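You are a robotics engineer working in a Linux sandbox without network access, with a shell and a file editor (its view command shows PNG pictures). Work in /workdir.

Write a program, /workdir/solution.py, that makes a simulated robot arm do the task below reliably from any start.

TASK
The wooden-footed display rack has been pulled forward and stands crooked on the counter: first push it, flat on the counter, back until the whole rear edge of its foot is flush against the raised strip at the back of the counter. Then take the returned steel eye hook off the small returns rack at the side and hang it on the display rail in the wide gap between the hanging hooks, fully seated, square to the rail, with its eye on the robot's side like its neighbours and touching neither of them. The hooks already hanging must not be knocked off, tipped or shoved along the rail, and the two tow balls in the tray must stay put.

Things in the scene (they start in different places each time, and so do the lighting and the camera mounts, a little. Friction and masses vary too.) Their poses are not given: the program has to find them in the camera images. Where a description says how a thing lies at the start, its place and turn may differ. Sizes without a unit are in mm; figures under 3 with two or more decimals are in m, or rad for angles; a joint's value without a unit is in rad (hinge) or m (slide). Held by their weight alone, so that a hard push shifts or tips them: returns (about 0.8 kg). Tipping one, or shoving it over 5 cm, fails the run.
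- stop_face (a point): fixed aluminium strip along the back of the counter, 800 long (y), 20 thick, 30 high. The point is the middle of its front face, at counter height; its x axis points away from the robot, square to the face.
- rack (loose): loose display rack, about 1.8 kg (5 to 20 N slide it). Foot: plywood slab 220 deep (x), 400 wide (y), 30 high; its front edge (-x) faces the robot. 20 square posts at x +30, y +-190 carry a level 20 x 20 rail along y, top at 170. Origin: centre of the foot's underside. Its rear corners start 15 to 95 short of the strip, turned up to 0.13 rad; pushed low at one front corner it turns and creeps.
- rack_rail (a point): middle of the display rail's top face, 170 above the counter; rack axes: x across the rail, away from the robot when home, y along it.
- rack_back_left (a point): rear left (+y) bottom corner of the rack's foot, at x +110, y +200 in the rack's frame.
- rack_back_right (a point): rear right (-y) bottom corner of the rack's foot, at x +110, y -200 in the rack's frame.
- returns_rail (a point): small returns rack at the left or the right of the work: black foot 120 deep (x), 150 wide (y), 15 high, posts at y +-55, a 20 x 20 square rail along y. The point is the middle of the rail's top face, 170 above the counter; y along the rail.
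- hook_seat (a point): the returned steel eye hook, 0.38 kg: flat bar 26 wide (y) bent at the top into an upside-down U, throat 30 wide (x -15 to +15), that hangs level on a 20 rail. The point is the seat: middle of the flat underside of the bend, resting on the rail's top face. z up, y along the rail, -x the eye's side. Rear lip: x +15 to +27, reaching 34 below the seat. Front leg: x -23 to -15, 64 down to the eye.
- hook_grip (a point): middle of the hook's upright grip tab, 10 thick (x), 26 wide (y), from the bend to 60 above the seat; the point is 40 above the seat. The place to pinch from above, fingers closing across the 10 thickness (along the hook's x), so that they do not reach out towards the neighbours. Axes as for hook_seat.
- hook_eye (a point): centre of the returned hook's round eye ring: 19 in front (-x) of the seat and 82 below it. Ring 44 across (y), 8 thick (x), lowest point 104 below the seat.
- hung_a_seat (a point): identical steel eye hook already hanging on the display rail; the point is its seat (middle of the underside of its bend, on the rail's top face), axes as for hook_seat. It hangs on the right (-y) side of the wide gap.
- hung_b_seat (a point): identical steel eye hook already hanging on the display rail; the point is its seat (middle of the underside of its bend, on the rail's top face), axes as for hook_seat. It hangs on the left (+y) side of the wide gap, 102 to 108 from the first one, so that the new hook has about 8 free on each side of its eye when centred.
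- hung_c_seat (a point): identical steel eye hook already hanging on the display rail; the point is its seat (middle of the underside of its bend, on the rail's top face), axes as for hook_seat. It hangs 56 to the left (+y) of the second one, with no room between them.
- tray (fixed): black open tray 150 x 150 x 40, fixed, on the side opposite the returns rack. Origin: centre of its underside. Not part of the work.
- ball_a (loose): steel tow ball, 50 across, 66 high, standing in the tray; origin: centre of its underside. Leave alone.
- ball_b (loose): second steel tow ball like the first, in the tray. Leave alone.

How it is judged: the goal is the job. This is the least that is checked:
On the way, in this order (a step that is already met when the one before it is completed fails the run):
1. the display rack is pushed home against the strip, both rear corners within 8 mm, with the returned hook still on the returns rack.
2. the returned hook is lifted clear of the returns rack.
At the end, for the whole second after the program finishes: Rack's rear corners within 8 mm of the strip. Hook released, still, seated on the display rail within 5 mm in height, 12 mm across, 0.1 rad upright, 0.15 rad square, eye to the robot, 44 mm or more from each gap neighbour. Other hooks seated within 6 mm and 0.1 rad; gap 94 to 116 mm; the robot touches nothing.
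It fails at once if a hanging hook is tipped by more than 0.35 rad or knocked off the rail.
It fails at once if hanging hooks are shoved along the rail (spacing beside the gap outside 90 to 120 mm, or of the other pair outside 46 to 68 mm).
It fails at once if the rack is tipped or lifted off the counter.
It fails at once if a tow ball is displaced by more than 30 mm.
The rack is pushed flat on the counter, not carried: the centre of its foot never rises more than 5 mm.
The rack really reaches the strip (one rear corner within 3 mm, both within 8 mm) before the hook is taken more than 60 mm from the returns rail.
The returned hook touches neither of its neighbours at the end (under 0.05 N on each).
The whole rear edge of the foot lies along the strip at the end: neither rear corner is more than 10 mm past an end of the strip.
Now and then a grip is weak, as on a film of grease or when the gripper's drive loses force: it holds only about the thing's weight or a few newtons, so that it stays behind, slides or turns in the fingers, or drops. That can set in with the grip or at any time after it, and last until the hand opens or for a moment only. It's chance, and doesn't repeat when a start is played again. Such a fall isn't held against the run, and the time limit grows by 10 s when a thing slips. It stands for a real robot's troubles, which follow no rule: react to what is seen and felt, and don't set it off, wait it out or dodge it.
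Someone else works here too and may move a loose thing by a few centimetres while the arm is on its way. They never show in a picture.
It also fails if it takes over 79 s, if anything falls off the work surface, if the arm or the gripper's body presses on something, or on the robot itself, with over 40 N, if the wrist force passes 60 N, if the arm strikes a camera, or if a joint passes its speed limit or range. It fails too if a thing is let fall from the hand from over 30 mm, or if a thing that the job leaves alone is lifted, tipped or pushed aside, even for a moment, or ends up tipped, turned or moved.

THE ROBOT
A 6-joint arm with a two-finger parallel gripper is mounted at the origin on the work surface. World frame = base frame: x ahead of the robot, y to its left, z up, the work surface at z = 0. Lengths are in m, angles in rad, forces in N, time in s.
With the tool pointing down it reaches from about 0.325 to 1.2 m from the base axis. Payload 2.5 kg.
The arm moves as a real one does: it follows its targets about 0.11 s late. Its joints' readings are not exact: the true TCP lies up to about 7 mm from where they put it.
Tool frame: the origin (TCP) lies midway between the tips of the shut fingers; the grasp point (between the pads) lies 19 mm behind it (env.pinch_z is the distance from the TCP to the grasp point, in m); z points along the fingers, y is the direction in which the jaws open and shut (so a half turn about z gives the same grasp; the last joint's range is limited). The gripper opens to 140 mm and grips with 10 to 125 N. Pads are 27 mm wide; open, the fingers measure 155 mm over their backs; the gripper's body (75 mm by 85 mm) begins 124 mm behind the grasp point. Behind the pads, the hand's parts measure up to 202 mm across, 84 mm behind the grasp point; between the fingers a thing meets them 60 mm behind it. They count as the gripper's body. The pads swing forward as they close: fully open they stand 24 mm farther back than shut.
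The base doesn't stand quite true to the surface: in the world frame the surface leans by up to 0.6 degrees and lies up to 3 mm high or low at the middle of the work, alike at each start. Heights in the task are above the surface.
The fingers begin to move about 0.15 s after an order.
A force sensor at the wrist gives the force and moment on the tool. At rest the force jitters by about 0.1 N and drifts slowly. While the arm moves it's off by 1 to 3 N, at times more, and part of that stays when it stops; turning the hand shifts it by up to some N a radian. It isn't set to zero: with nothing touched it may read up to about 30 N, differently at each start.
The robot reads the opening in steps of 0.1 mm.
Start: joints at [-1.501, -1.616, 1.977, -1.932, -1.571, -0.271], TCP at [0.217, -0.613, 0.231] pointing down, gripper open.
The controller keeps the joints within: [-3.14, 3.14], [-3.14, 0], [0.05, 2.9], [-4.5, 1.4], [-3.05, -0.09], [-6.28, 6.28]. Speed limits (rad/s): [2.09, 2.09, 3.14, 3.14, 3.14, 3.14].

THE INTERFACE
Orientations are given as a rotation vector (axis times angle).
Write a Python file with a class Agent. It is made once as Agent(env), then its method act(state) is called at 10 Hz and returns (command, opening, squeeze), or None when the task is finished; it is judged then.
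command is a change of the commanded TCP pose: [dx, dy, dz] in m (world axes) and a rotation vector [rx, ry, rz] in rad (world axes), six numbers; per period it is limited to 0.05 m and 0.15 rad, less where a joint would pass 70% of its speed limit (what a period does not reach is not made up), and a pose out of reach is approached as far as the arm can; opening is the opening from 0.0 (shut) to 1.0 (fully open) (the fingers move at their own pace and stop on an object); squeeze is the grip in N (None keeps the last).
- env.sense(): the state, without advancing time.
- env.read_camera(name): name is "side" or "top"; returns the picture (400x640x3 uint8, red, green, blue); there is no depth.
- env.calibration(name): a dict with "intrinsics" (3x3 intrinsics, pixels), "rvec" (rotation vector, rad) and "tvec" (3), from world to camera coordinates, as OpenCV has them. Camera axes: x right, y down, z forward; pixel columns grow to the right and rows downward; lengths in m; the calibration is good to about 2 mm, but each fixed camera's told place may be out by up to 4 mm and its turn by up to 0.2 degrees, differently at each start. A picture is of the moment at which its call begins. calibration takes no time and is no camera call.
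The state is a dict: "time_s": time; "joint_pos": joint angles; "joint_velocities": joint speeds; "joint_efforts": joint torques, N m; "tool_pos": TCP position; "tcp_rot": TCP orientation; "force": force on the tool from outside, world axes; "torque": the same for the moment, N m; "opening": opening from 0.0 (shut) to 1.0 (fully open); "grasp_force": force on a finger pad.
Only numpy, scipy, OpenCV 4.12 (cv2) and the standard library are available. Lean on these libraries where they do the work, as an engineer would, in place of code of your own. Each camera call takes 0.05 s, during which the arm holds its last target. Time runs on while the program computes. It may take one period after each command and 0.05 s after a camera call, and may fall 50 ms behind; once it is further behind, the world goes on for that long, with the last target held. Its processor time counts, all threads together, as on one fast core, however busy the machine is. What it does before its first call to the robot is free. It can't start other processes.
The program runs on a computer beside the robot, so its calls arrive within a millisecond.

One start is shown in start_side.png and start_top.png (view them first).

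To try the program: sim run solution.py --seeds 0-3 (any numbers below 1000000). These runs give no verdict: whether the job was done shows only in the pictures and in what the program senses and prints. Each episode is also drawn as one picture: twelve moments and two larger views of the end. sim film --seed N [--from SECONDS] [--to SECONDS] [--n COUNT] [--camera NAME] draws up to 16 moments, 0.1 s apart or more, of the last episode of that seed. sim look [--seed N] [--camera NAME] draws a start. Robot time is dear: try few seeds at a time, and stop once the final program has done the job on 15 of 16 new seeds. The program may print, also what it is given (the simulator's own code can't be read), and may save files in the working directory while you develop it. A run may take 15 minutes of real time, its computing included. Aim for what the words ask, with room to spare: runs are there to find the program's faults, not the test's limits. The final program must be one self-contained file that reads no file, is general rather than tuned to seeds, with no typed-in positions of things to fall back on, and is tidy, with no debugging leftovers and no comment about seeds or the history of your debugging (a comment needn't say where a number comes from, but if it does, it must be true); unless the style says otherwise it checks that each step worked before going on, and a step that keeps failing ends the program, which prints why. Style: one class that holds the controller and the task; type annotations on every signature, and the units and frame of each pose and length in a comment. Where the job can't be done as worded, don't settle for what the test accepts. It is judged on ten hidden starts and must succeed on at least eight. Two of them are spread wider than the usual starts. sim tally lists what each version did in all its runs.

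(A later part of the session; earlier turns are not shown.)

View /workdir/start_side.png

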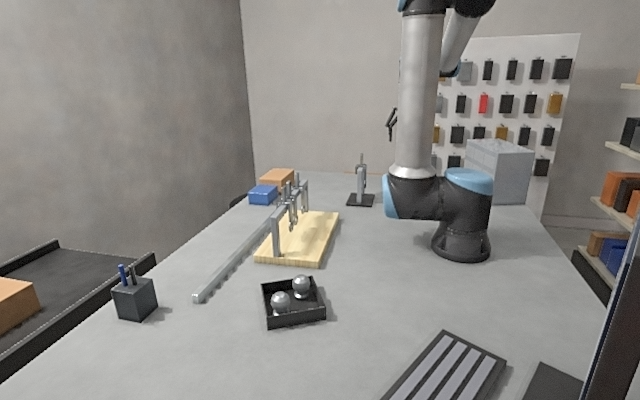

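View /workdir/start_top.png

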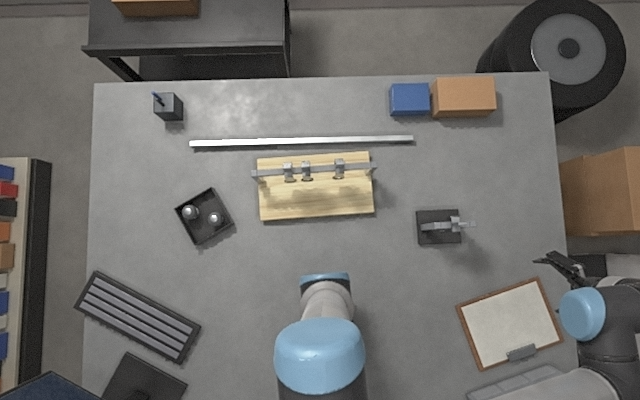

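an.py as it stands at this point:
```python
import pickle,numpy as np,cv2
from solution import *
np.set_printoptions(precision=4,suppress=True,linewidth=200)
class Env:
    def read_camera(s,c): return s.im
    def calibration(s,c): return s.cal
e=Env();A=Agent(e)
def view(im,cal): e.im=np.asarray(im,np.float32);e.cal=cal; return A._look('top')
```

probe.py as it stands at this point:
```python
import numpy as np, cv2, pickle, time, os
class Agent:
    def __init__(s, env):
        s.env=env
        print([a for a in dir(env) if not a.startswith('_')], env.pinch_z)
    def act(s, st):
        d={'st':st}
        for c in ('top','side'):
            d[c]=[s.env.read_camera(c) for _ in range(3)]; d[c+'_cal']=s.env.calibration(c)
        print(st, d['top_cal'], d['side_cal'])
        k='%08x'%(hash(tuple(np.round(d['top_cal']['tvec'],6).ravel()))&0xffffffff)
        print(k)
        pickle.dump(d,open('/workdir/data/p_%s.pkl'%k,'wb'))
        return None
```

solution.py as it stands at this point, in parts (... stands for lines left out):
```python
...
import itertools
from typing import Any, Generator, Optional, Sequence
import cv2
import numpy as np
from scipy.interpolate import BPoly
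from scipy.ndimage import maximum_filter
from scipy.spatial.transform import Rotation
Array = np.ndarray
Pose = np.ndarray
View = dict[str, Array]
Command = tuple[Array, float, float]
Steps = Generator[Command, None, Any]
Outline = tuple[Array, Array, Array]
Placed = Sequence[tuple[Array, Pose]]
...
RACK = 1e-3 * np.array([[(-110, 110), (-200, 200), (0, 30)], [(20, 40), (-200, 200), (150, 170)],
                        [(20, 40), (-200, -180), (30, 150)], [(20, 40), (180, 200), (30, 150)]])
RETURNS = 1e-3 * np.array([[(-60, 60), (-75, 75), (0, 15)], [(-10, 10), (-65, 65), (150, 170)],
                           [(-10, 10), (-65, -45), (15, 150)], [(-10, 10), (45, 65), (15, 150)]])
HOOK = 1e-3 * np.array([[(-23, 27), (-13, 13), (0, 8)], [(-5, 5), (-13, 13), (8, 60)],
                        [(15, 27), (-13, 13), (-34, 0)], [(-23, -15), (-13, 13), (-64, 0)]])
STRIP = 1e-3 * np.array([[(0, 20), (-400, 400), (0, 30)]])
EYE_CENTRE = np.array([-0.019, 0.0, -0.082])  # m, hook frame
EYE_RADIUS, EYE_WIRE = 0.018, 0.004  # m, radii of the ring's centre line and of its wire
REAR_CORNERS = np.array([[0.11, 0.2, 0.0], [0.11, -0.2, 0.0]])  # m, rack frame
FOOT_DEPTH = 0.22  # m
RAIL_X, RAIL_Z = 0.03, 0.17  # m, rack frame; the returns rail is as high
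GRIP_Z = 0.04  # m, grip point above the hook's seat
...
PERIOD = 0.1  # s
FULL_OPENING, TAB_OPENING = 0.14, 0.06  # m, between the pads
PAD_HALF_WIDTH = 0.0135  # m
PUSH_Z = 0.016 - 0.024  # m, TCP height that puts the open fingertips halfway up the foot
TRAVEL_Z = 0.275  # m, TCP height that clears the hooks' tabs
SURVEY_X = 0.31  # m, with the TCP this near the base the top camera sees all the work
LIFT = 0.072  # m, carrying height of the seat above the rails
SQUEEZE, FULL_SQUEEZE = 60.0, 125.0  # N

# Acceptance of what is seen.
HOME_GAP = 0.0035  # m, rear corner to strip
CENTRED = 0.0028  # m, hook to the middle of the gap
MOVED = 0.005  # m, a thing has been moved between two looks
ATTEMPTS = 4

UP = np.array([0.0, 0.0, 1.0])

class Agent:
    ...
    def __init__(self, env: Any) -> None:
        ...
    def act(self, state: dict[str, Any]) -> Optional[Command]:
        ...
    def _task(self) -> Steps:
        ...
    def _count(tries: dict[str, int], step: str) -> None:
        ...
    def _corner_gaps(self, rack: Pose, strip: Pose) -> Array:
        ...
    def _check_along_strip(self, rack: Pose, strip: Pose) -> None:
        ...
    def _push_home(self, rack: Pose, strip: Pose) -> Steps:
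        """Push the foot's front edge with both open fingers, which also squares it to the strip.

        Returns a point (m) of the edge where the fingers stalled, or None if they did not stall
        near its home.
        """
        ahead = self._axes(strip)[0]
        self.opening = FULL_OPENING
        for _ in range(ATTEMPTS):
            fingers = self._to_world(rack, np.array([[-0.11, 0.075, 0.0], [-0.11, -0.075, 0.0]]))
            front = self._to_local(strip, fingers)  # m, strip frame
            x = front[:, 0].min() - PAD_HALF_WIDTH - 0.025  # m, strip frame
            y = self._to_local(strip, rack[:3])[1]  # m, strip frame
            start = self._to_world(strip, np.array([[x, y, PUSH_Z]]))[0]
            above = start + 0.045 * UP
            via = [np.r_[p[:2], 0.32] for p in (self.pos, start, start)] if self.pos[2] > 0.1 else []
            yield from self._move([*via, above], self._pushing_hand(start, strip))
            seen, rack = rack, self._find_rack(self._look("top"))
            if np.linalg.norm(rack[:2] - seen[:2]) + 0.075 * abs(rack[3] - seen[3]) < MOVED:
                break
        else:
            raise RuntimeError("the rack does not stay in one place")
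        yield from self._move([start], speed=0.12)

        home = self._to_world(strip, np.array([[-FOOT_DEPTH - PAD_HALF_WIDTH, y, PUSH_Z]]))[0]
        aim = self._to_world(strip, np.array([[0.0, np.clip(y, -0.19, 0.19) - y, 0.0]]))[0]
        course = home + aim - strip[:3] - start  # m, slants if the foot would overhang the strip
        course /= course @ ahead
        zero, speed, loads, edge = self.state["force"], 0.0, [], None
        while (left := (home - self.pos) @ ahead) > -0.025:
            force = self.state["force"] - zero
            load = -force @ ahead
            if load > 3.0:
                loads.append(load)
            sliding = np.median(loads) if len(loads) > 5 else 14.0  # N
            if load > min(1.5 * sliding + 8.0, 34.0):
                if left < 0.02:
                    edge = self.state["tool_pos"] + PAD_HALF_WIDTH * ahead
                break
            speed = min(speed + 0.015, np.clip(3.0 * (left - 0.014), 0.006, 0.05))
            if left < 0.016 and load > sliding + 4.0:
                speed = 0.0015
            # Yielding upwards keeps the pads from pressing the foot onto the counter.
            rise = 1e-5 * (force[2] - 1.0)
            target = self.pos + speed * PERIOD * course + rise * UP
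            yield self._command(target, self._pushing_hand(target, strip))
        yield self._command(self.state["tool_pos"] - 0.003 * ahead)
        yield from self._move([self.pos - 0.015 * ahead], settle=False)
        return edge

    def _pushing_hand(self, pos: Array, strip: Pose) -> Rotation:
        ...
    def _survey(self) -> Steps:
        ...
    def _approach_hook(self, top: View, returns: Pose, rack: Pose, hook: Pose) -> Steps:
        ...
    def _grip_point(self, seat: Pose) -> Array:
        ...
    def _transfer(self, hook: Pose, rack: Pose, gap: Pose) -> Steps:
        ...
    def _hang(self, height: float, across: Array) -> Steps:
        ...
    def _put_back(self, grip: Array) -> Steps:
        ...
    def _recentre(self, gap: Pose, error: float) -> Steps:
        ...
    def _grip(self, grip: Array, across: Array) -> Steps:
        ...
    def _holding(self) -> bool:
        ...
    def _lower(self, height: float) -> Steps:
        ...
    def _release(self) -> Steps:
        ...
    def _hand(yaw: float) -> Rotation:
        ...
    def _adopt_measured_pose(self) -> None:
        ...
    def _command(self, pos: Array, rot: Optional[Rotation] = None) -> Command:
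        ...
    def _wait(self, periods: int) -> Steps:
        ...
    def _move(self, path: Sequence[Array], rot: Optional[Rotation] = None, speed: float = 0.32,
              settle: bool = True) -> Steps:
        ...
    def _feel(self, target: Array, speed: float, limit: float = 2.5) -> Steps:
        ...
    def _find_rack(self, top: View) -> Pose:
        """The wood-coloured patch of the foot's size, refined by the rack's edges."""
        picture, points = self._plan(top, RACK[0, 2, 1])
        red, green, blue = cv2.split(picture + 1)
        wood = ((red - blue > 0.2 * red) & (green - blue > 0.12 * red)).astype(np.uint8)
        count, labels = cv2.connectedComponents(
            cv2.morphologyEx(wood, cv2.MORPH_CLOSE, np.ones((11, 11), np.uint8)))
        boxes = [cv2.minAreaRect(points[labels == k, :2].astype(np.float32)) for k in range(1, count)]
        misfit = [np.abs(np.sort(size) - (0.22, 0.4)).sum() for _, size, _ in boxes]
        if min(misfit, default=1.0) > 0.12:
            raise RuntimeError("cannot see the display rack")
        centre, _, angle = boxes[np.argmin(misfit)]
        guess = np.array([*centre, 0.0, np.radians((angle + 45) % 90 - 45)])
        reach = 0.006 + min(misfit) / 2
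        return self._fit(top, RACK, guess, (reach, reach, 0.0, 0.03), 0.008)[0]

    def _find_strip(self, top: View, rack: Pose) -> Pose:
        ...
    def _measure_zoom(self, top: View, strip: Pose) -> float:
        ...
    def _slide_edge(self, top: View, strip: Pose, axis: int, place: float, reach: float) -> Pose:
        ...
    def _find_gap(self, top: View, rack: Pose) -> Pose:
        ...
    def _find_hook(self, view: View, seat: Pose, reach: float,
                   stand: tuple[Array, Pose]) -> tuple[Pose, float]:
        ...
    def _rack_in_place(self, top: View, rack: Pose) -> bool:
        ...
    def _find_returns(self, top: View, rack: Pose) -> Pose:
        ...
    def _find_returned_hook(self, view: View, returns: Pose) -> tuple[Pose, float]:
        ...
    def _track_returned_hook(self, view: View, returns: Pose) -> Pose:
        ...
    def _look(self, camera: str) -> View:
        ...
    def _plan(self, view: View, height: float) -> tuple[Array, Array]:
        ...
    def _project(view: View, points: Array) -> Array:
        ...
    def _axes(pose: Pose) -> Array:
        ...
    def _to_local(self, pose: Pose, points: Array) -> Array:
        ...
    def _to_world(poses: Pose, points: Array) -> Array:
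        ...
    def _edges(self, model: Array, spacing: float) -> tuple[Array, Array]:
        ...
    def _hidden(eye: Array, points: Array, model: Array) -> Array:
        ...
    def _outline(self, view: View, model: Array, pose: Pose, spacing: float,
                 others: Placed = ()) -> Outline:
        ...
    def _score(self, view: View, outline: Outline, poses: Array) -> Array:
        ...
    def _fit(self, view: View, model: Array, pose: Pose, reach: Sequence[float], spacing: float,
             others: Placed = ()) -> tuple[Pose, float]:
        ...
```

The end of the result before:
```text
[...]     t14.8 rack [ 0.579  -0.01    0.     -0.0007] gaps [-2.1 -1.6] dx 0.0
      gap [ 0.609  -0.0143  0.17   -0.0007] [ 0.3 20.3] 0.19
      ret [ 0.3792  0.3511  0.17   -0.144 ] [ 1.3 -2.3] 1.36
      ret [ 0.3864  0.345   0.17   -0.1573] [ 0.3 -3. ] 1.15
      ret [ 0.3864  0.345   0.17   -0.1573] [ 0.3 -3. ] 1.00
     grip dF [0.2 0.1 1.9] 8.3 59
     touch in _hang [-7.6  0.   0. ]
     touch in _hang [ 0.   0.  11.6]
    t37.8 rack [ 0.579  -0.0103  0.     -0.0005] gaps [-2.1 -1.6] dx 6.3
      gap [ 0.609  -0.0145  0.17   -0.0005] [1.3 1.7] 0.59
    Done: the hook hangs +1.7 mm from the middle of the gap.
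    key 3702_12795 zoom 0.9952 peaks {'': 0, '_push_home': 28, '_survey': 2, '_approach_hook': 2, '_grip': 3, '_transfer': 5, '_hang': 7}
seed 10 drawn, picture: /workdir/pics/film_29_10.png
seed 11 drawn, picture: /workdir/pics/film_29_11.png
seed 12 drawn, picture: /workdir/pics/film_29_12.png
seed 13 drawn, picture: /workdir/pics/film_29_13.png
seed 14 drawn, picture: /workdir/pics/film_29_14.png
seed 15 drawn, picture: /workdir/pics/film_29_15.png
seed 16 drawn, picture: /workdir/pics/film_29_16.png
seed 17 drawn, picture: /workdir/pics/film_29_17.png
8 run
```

```bash
cd /workdir; cat > a4.py <<'E'
from an import *
import glob,os,sys
fs=sorted(glob.glob('data/r_*'),key=os.path.getmtime)[-int(sys.argv[1]):]
E=[];Dd=[]
for f in fs:
    log,sh=pickle.load(open(f,'rb')); A.zoom['top']=.996
    v=view(*sh[0][3:]); r0=A._find_rack(v); w=view(*sh[-1][3:]); r=A._find_rack(w)
    r1=A._find_rack(view(*[s for s in sh if s[1]=='_push_home'][0][3:]))
    a,b=A._find_returns(v,r0),A._find_returns(w,r)
    print(f,'rack moved before push',np.round(1e3*(r1-r0),1),'returns moved',np.round(1e3*(b-a),1))
    u=A._project(w,r[:3]+[.04,0,.08])
    E.append(cv2.resize(cv2.getRectSubPix(w['picture'].astype(np.uint8),(150,90),tuple(np.round(u)+.5)),None,fx=3.2,fy=3.2,interpolation=cv2.INTER_CUBIC))
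    Dd.append(cv2.resize(np.clip(128+(w['picture']-v['picture'])[110:290,130:510],0,255).astype(np.uint8),(480,227)))
def grid(ims,n):
    ims=ims+[ims[0]*0]*(-len(ims)%n)
    return np.vstack([np.hstack(ims[i:i+n]) for i in range(0,len(ims),n)])[...,::-1]
cv2.imwrite('a.png',grid([np.vstack(p) for p in zip(E,Dd)],4))
E
python3 a4.py 18; python3 a4.py 12 >/dev/null
```

View /workdir/a.png

View /workdir/pics/film_29_12.png

```text
data/r_3418_12929.pkl rack moved before push [-0.   0.1  0.  -0. ] returns moved [0.3 0.4 0.  4. ]
data/r_3321_12897.pkl rack moved before push [0.2 0.4 0.  0. ] returns moved [0.3 0.3 0.  4. ]
data/r_3471_12670.pkl rack moved before push [ 0.  -0.3  0.   0. ] returns moved [  1.8   0.9   0.  -48. ]
data/r_3550_12941.pkl rack moved before push [-0.2 -0.1  0.  -0.8] returns moved [ 0.5 -0.7  0.  -5.3]
data/r_3691_12820.pkl rack moved before push [ 0.3 -0.1  0.  -0.3] returns moved [ 0.  -0.4  0.  -2.7]
data/r_3327_12939.pkl rack moved before push [-0.6  0.2  0.   1.2] returns moved [-0.3  0.3  0.   0. ]
data/r_3410_12811.pkl rack moved before push [-0.5 -0.3  0.  -3.5] returns moved [-3.4 -2.8  0.  45.3]
data/r_3294_12732.pkl rack moved before push [ 0.5  0.4  0.  -0.2] returns moved [-1.6 -0.1  0.   0. ]
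data/r_3630_12840.pkl rack moved before push [-0.1 -0.   0.  -2.5] returns moved [-0.3  0.3  0.  -4. ]
data/r_3401_12934.pkl rack moved before push [-0.2 -0.   0.   0.2] returns moved [0.5 0.  0.  4. ]
data/r_3654_12947.pkl rack moved before push [-0.4  0.2  0.  -1. ] returns moved [ 0.3 -0.6  0.   5.3]
data/r_3391_12994.pkl rack moved before push [-0.3  0.5  0.  -0. ] returns moved [-0.3  0.7  0.   1.3]
data/r_3677_12996.pkl rack moved before push [0.2 0.1 0.  0.3] returns moved [-0.2 -0.   0.  -2.7]
data/r_3517_12828.pkl rack moved before push [-0.2 -0.1  0.  -2. ] returns moved [ 0.3 -0.3  0.  -9.3]
data/r_3374_12935.pkl rack moved before push [0.2 0.2 0.  0.2] returns moved [0.1 0.  0.  1.3]
data/r_3434_12907.pkl rack moved before push [-0.2  0.4  0.  -0.4] returns moved [0.  0.5 0.  0. ]
data/r_3625_12862.pkl rack moved before push [-0.1  0.1  0.   0. ] returns moved [ 0.3  0.2  0.  -5.3]
data/r_3702_12795.pkl rack moved before push [0.1 0.1 0.  0.3] returns moved [ 0.1 -0.5  0.   0. ]
```

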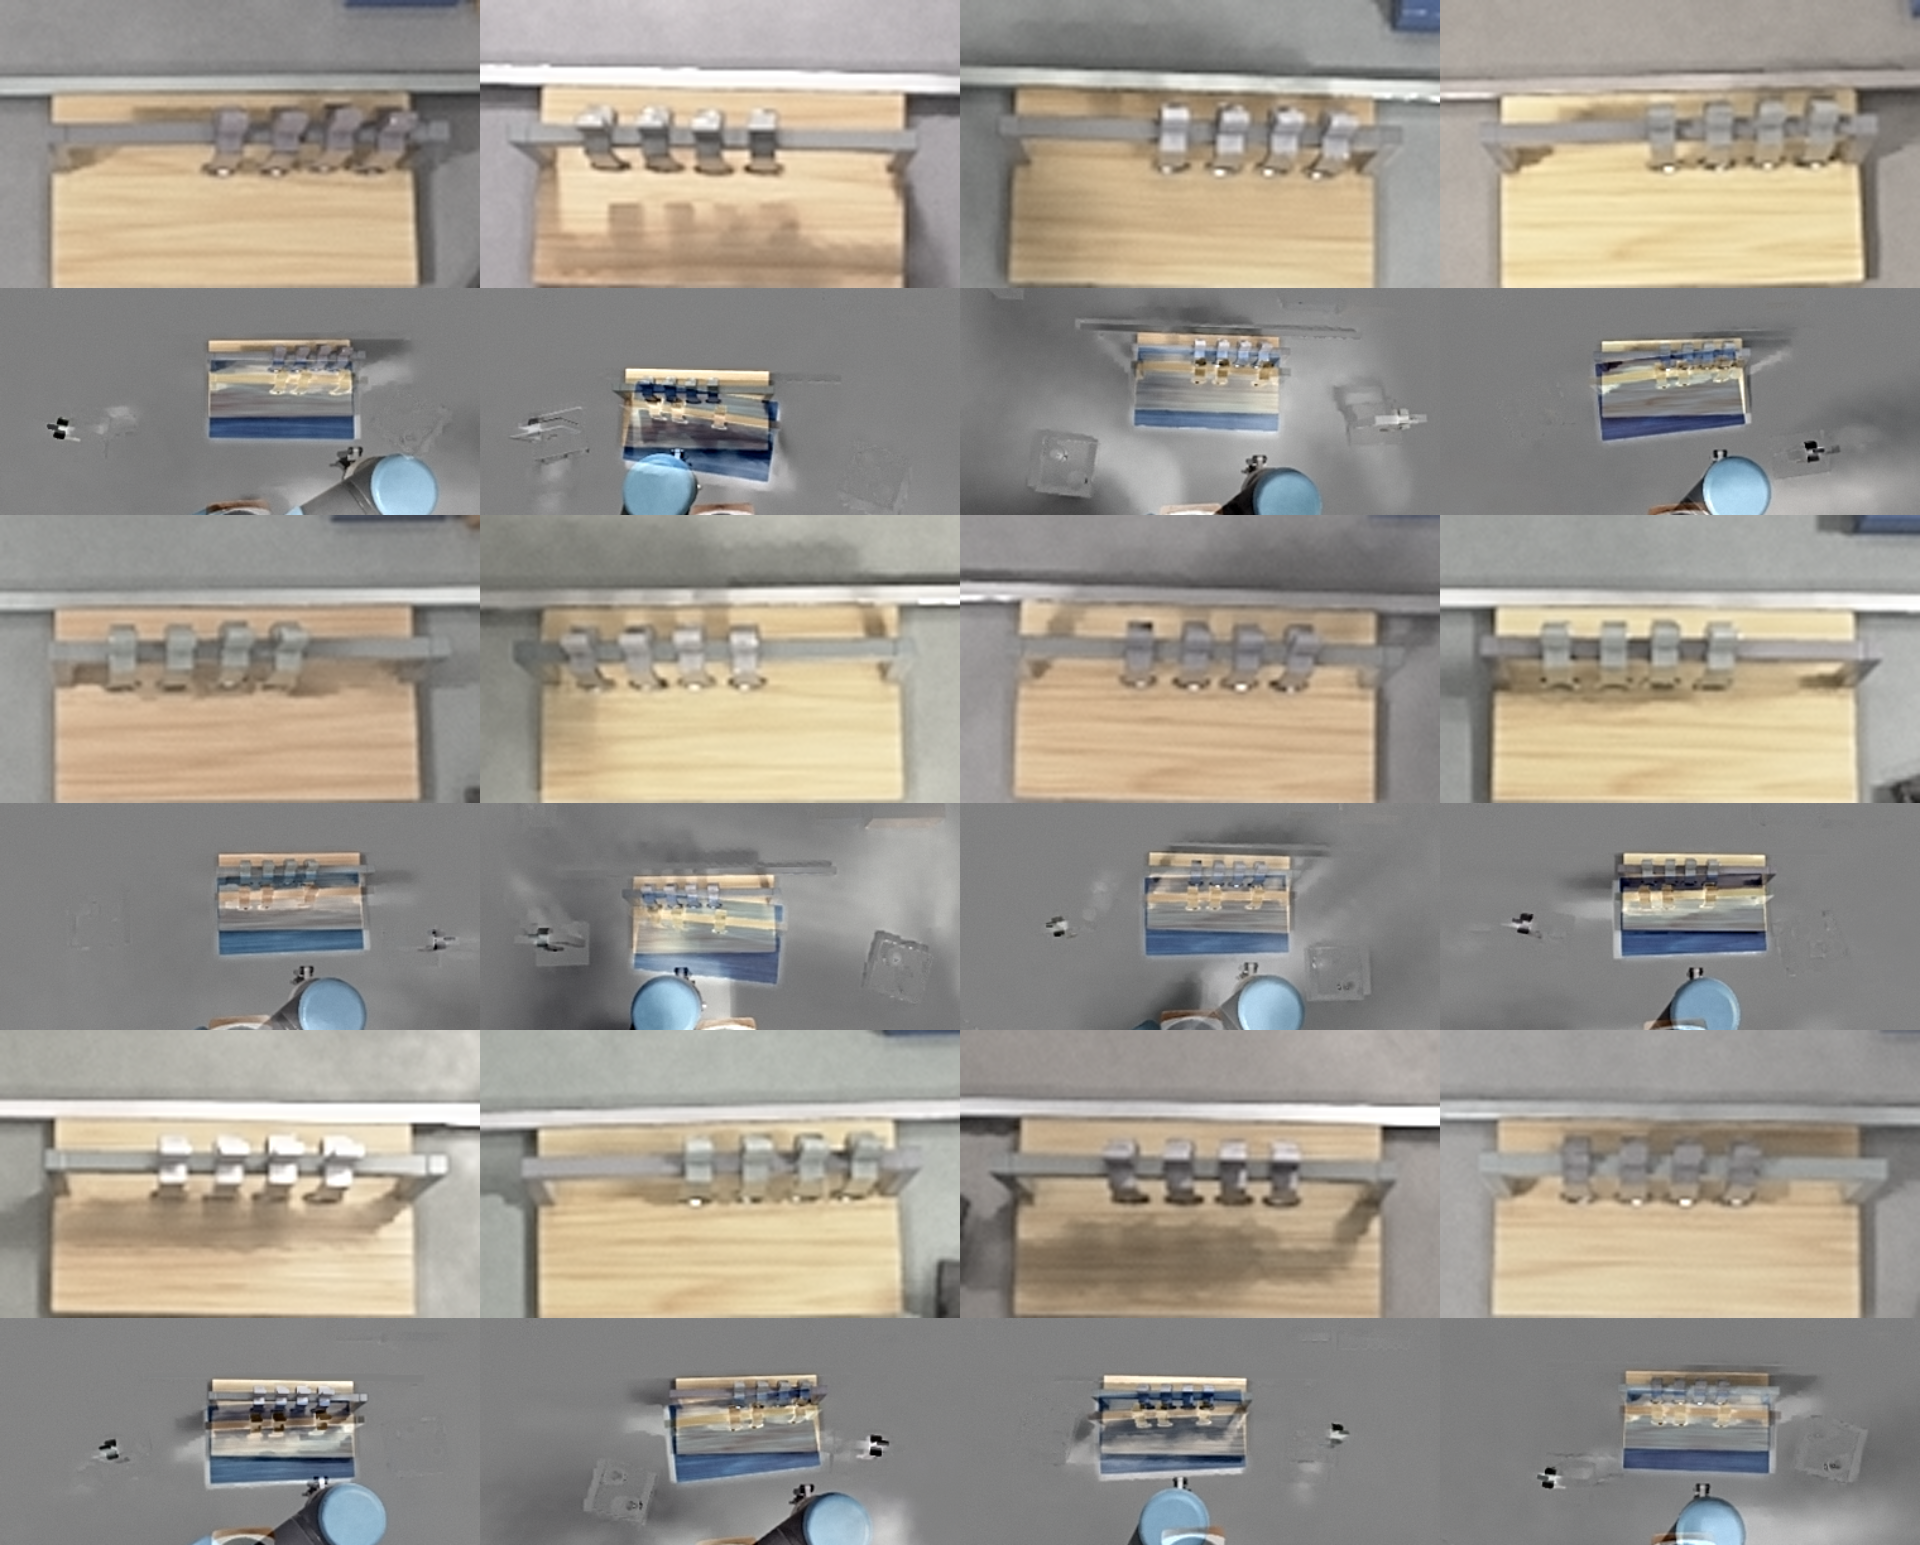

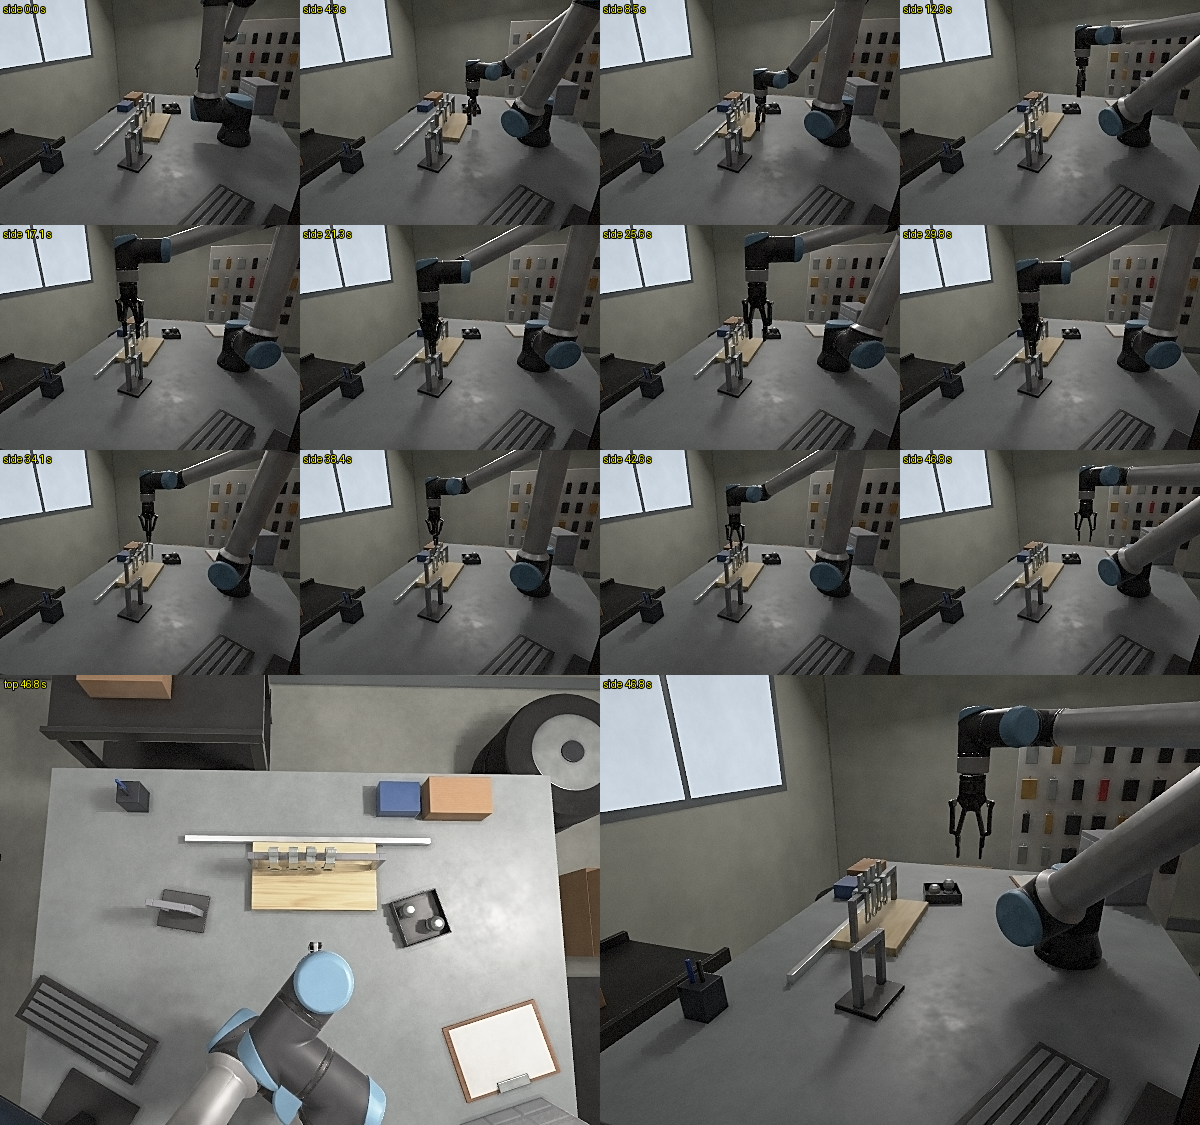

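```bash
cd /workdir; python3 - <<'E'
s=open('solution.py').read()
def rep(a,b):
    global s
    assert s.count(a)==1,a
    s=s.replace(a,b)
def between(a,b,new):
    global s
    i=s.index(a); j=s.index(b,i); s=s[:i]+new+s[j:]
rep("HOME_GAP = 0.0035","HOME_GAP = 0.003")
rep('''            y = self._to_local(strip, rack[:3])[1]  # m, strip frame
            start = self._to_world(strip, np.array([[x, y, PUSH_Z]]))[0]
''','''            start = self._to_world(strip, np.array([[x, front[:, 1].mean(), PUSH_Z]]))[0]
''')
between("        home = self._to_world(strip","        zero, speed, loads",'''        # The foot's centre keeps its place along the strip, unless it would overhang an end.
        y = np.clip(self._to_local(strip, rack[:3])[1], -0.19, 0.19)  # m, strip frame
        home = self._to_world(strip, np.array([[-FOOT_DEPTH - PAD_HALF_WIDTH, y, PUSH_Z]]))[0]
        course = (home - start) / ((home - start) @ ahead)
''')
between("        red, green, blue = cv2","        misfit = ",'''        red, green, blue = cv2.split((picture + 1) / np.median(picture + 1, axis=(0, 1)))
        yellowness = 1 - blue / np.minimum(red, green)
        boxes = []
        for level in (0.08, 0.14, 0.2):
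            wood = cv2.morphologyEx((yellowness > level).astype(np.uint8), cv2.MORPH_CLOSE,
                                    np.ones((11, 11), np.uint8))
            boxes += [cv2.minAreaRect(points[c[:, 0, 1], c[:, 0, 0], :2].astype(np.float32))
                      for c in cv2.findContours(wood, cv2.RETR_EXTERNAL, cv2.CHAIN_APPROX_SIMPLE)[0]]
''')
rep("reach = 0.006 + min(misfit) / 2","reach = 0.009 + min(misfit) / 2")
open('solution.py','w').write(s)
E
cat > probe.py <<'E'
import pickle
class Agent:
    def __init__(s, env): s.env=env
    def act(s, st):
        c=s.env.calibration('top')
        pickle.dump(([s.env.read_camera('top') for _ in range(2)],c),open('/workdir/data/q_%.6f.pkl'%c['tvec'][1],'wb'))
E
sim run probe.py --seeds 100-123 | tail -1
cat > a5.py <<'E'
from an import *
import glob,os
log,_=pickle.load(open('data/r_3517_12828.pkl','rb'))
for t,s,p,o in log:
    if 20.2<s['time_s']<21.8: print(t,'%.1f'%s['time_s'],np.round(1e3*s['tool_pos'],1),np.round(s['force']-log[0][1]['force'],1),'%.1f %.1f'%(s['opening']*140,s['grasp_force']))
O=[]
for f in sorted(glob.glob('data/q_*'),key=os.path.getmtime):
    ims,c=pickle.load(open(f,'rb')); im=np.mean(ims,0); A.zoom['top']=1
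    v=view(im,c); A.zoom['top']=A._measure_zoom(v,A._find_strip(v,A._find_rack(v))); v=view(im,c)
    r=A._find_rack(v); s=A._find_strip(v,r); g=A._find_gap(v,r); t=A._find_returns(v,r); h,l=A._find_returned_hook(v,t)
    sc=A._fit(v,RETURNS,t,(0,0,0,0),.004)[1]
    print('%.4f'%A.zoom['top'],r,s,np.round(1e3*A._corner_gaps(r,s)),t,'%.2f'%sc,np.round(1e3*A._to_local(t,h[:3])[:2],1),'%.2f'%l)
    k=3; big=cv2.resize(im.astype(np.uint8),None,fx=k,fy=k,interpolation=cv2.INTER_CUBIC)
    for m,p,col in((RACK,r,(0,255,0)),(STRIP,s,(0,255,0)),(RETURNS,t,(0,255,0)),(HOOK,h,(255,0,0)),(HOOK,g,(255,0,0))):
        for q in (A._project(v,A._to_world(p,A._outline(v,m,p,.004)[0]))+.5)*k-.5: big[int(round(q[1])),int(round(q[0]))]=col
    cr=lambda p,w: cv2.getRectSubPix(big,(w,250),tuple(np.round(A._project(v,p)*k)+.5))
    O.append(np.hstack([cr(r[:3]+[.05,0,.02],430),cr(t[:3]+[0,0,.08],220)]))
cv2.imwrite('a.png',np.vstack([np.hstack(O[i:i+3]) for i in range(0,24,3)])[...,::-1])
E
python3 a5.py
```

View /workdir/a.png

```text
24 run
_grip 20.2 [489.9 386.9 191.4] [0.6 1.5 3. ] 8.4 59.5
_grip 20.4 [489.9 386.9 191.4] [0.7 0.7 1.6] 8.4 59.3
_grip 20.4 [489.9 386.9 191.4] [0.6 0.8 1.6] 8.4 59.3
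_transfer 20.6 [489.8 386.9 191.5] [ 0.5  0.5 -2.1] 8.4 58.9
_transfer 20.6 [489.5 386.7 192.5] [ 0.2  0.3 -2.7] 9.2 27.4
_put_back 20.8 [489.6 386.8 195. ] [-0.2  0.1 -3.2] 6.5 123.3
_put_back 20.9 [489.6 386.8 195.6] [-0.2  0.4 -3.8] 6.5 123.3
_put_back 20.9 [489.5 386.7 195.7] [-0.2  0.4 -3.9] 6.5 123.3
_put_back 21.1 [489.5 386.7 195.7] [-0.2  0.2 -3.9] 6.5 123.3
_put_back 21.1 [489.5 386.7 195.7] [-0.3  0.3 -3.8] 6.5 123.3
_put_back 21.2 [489.5 386.7 195.5] [-0.2  0.1 -3.5] 6.5 123.3
_put_back 21.4 [489.5 386.8 194.6] [-0.2  0.5 -3.4] 6.5 123.3
_put_back 21.4 [489.8 386.9 193.9] [-2.3 -0.4  8.4] 6.5 124.8
_put_back 21.6 [490.2 387.  193.9] [-2.4 -0.8  8.6] 6.5 125.3
_put_back 21.6 [490.  386.9 194. ] [0.6 0.5 0.3] 6.5 124.0
_put_back 21.8 [489.7 386.8 193.8] [-0.3  0.2  0. ] 11.7 0.0
0.9932 [ 0.4869 -0.0541  0.     -0.0565] [ 0.6429 -0.0884  0.      0.0007] [35. 58.] [ 0.5258 -0.4696  0.      0.0773] 1.27 [ -0.7 -12. ] 0.69
0.9975 [0.4698 0.157  0.     0.0766] [0.6464 0.1103 0.     0.0025] [82. 52.] [ 0.5083 -0.342   0.      0.    ] 1.01 [0.  4.3] 0.77
0.9945 [ 0.5209 -0.1266  0.      0.0965] [ 0.6836 -0.1043  0.     -0.0018] [73. 34.] [ 0.4705 -0.4816  0.     -0.0693] 1.14 [1.7 3.7] 0.96
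1.0008 [ 0.5056 -0.0589  0.      0.1062] [ 0.675  -0.0776  0.      0.    ] [81. 39.] [ 0.5322 -0.4589  0.      0.1053] 1.03 [  0.7 -20.7] 1.36
0.9958 [ 0.5244  0.114   0.     -0.0469] [ 0.6877  0.066   0.     -0.0018] [44. 63.] [0.5215 0.4468 0.     0.0973] 1.20 [-2.6  6.3] 1.39
0.9952 [ 0.5074 -0.0241  0.      0.063 ] [ 0.6812 -0.0104  0.      0.    ] [77. 51.] [0.4183 0.3975 0.     0.0253] 1.49 [ -1. -10.] 0.94
0.9972 [ 0.4981 -0.0296  0.      0.0963] [ 0.6629 -0.0157  0.     -0.004 ] [75. 35.] [0.446  0.4398 0.     0.1333] 1.14 [-2.   6.3] 0.90
0.9932 [ 0.5743 -0.022   0.     -0.0245] [ 0.7335 -0.0196  0.      0.    ] [44. 54.] [ 0.3861 -0.3274  0.      0.2   ] 1.40 [ 2.  12.3] 0.96
0.9978 [ 0.5186  0.0098  0.     -0.0057] [ 0.6878  0.0358  0.     -0.001 ] [58. 60.] [0.4599 0.3527 0.     0.18  ] 1.19 [0.3 3.7] 0.86
0.9952 [ 0.4802 -0.0305  0.     -0.0901] [ 0.6496 -0.0418  0.      0.    ] [42. 78.] [0.5261 0.4259 0.     0.0773] 1.19 [-0.7 -5.4] 0.73
0.9980 [ 0.4991 -0.0741  0.     -0.1107] [ 0.6624 -0.0487  0.      0.0018] [32. 76.] [ 0.5239 -0.4509  0.     -0.0653] 1.30 [1.  2.3] 1.48
1.0015 [ 0.5378 -0.004   0.      0.0733] [ 0.6972 -0.029   0.     -0.0035] [65. 34.] [ 0.4061 -0.3115  0.     -0.2173] 1.16 [ 3.7 -9. ] 0.88
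0.9962 [0.5179 0.0878 0.     0.0843] [ 0.6967  0.1325  0.     -0.0007] [86. 52.] [0.4928 0.4054 0.     0.1333] 1.20 [-1.7 -1. ] 0.73
0.9972 [ 0.462   0.0603  0.     -0.02  ] [ 0.6208  0.0513  0.     -0.0007] [45. 53.] [ 0.4739  0.463   0.     -0.056 ] 1.06 [-0.7 -0.7] 1.37
0.9970 [ 0.4817 -0.07    0.     -0.002 ] [ 0.6429 -0.0644  0.     -0.0015] [51. 51.] [0.4606 0.4625 0.     0.2067] 1.21 [-1.6  0. ] 0.66
0.9972 [ 0.5547 -0.0677  0.      0.033 ] [ 0.7106 -0.016   0.     -0.0018] [53. 39.] [ 0.3668 -0.3694  0.      0.0693] 1.27 [ -1.3 -15.7] 0.74
0.9945 [ 0.5639 -0.0305  0.     -0.054 ] [ 0.716  -0.0309  0.     -0.0018] [32. 53.] [ 0.4666  0.3279  0.     -0.204 ] 1.08 [-3.6 -4.6] 1.14
0.9955 [0.4737 0.0987 0.     0.0511] [ 0.6217  0.1121  0.     -0.006 ] [49. 27.] [ 0.4531 -0.4238  0.     -0.2133] 1.10 [  0.7 -15.4] 0.94
0.9958 [0.506  0.0946 0.     0.0449] [0.6781 0.0919 0.     0.0007] [71. 53.] [ 0.4411 -0.4489  0.      0.0733] 1.20 [ 0.  -0.3] 0.88
0.9982 [0.4733 0.0492 0.     0.0134] [ 0.6471  0.0259  0.     -0.0017] [67. 61.] [ 0.4822 -0.2786  0.      0.2347] 1.19 [1.  2.7] 1.31
0.9980 [ 0.5312 -0.0634  0.     -0.02  ] [ 0.6943 -0.0731  0.     -0.0043] [50. 56.] [ 0.5407 -0.3945  0.     -0.236 ] 1.01 [1.3 3.7] 0.61
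0.9965 [ 0.5265 -0.0751  0.      0.0089] [ 0.6873 -0.0824  0.      0.0007] [52. 49.] [0.3854 0.2819 0.     0.18  ] 1.19 [0.3 3.7] 1.08
0.9985 [ 0.4681 -0.0347  0.      0.1115] [ 0.6408 -0.001   0.      0.0018] [85. 42.] [ 0.51   -0.4653  0.      0.0093] 1.14 [-2.3 -1.7] 0.88
0.9962 [ 0.5037 -0.002   0.      0.0698] [ 0.6756 -0.0336  0.     -0.0015] [76. 48.] [ 0.4086 -0.4767  0.     -0.208 ] 1.04 [ 2.7 -7.7] 0.83
```

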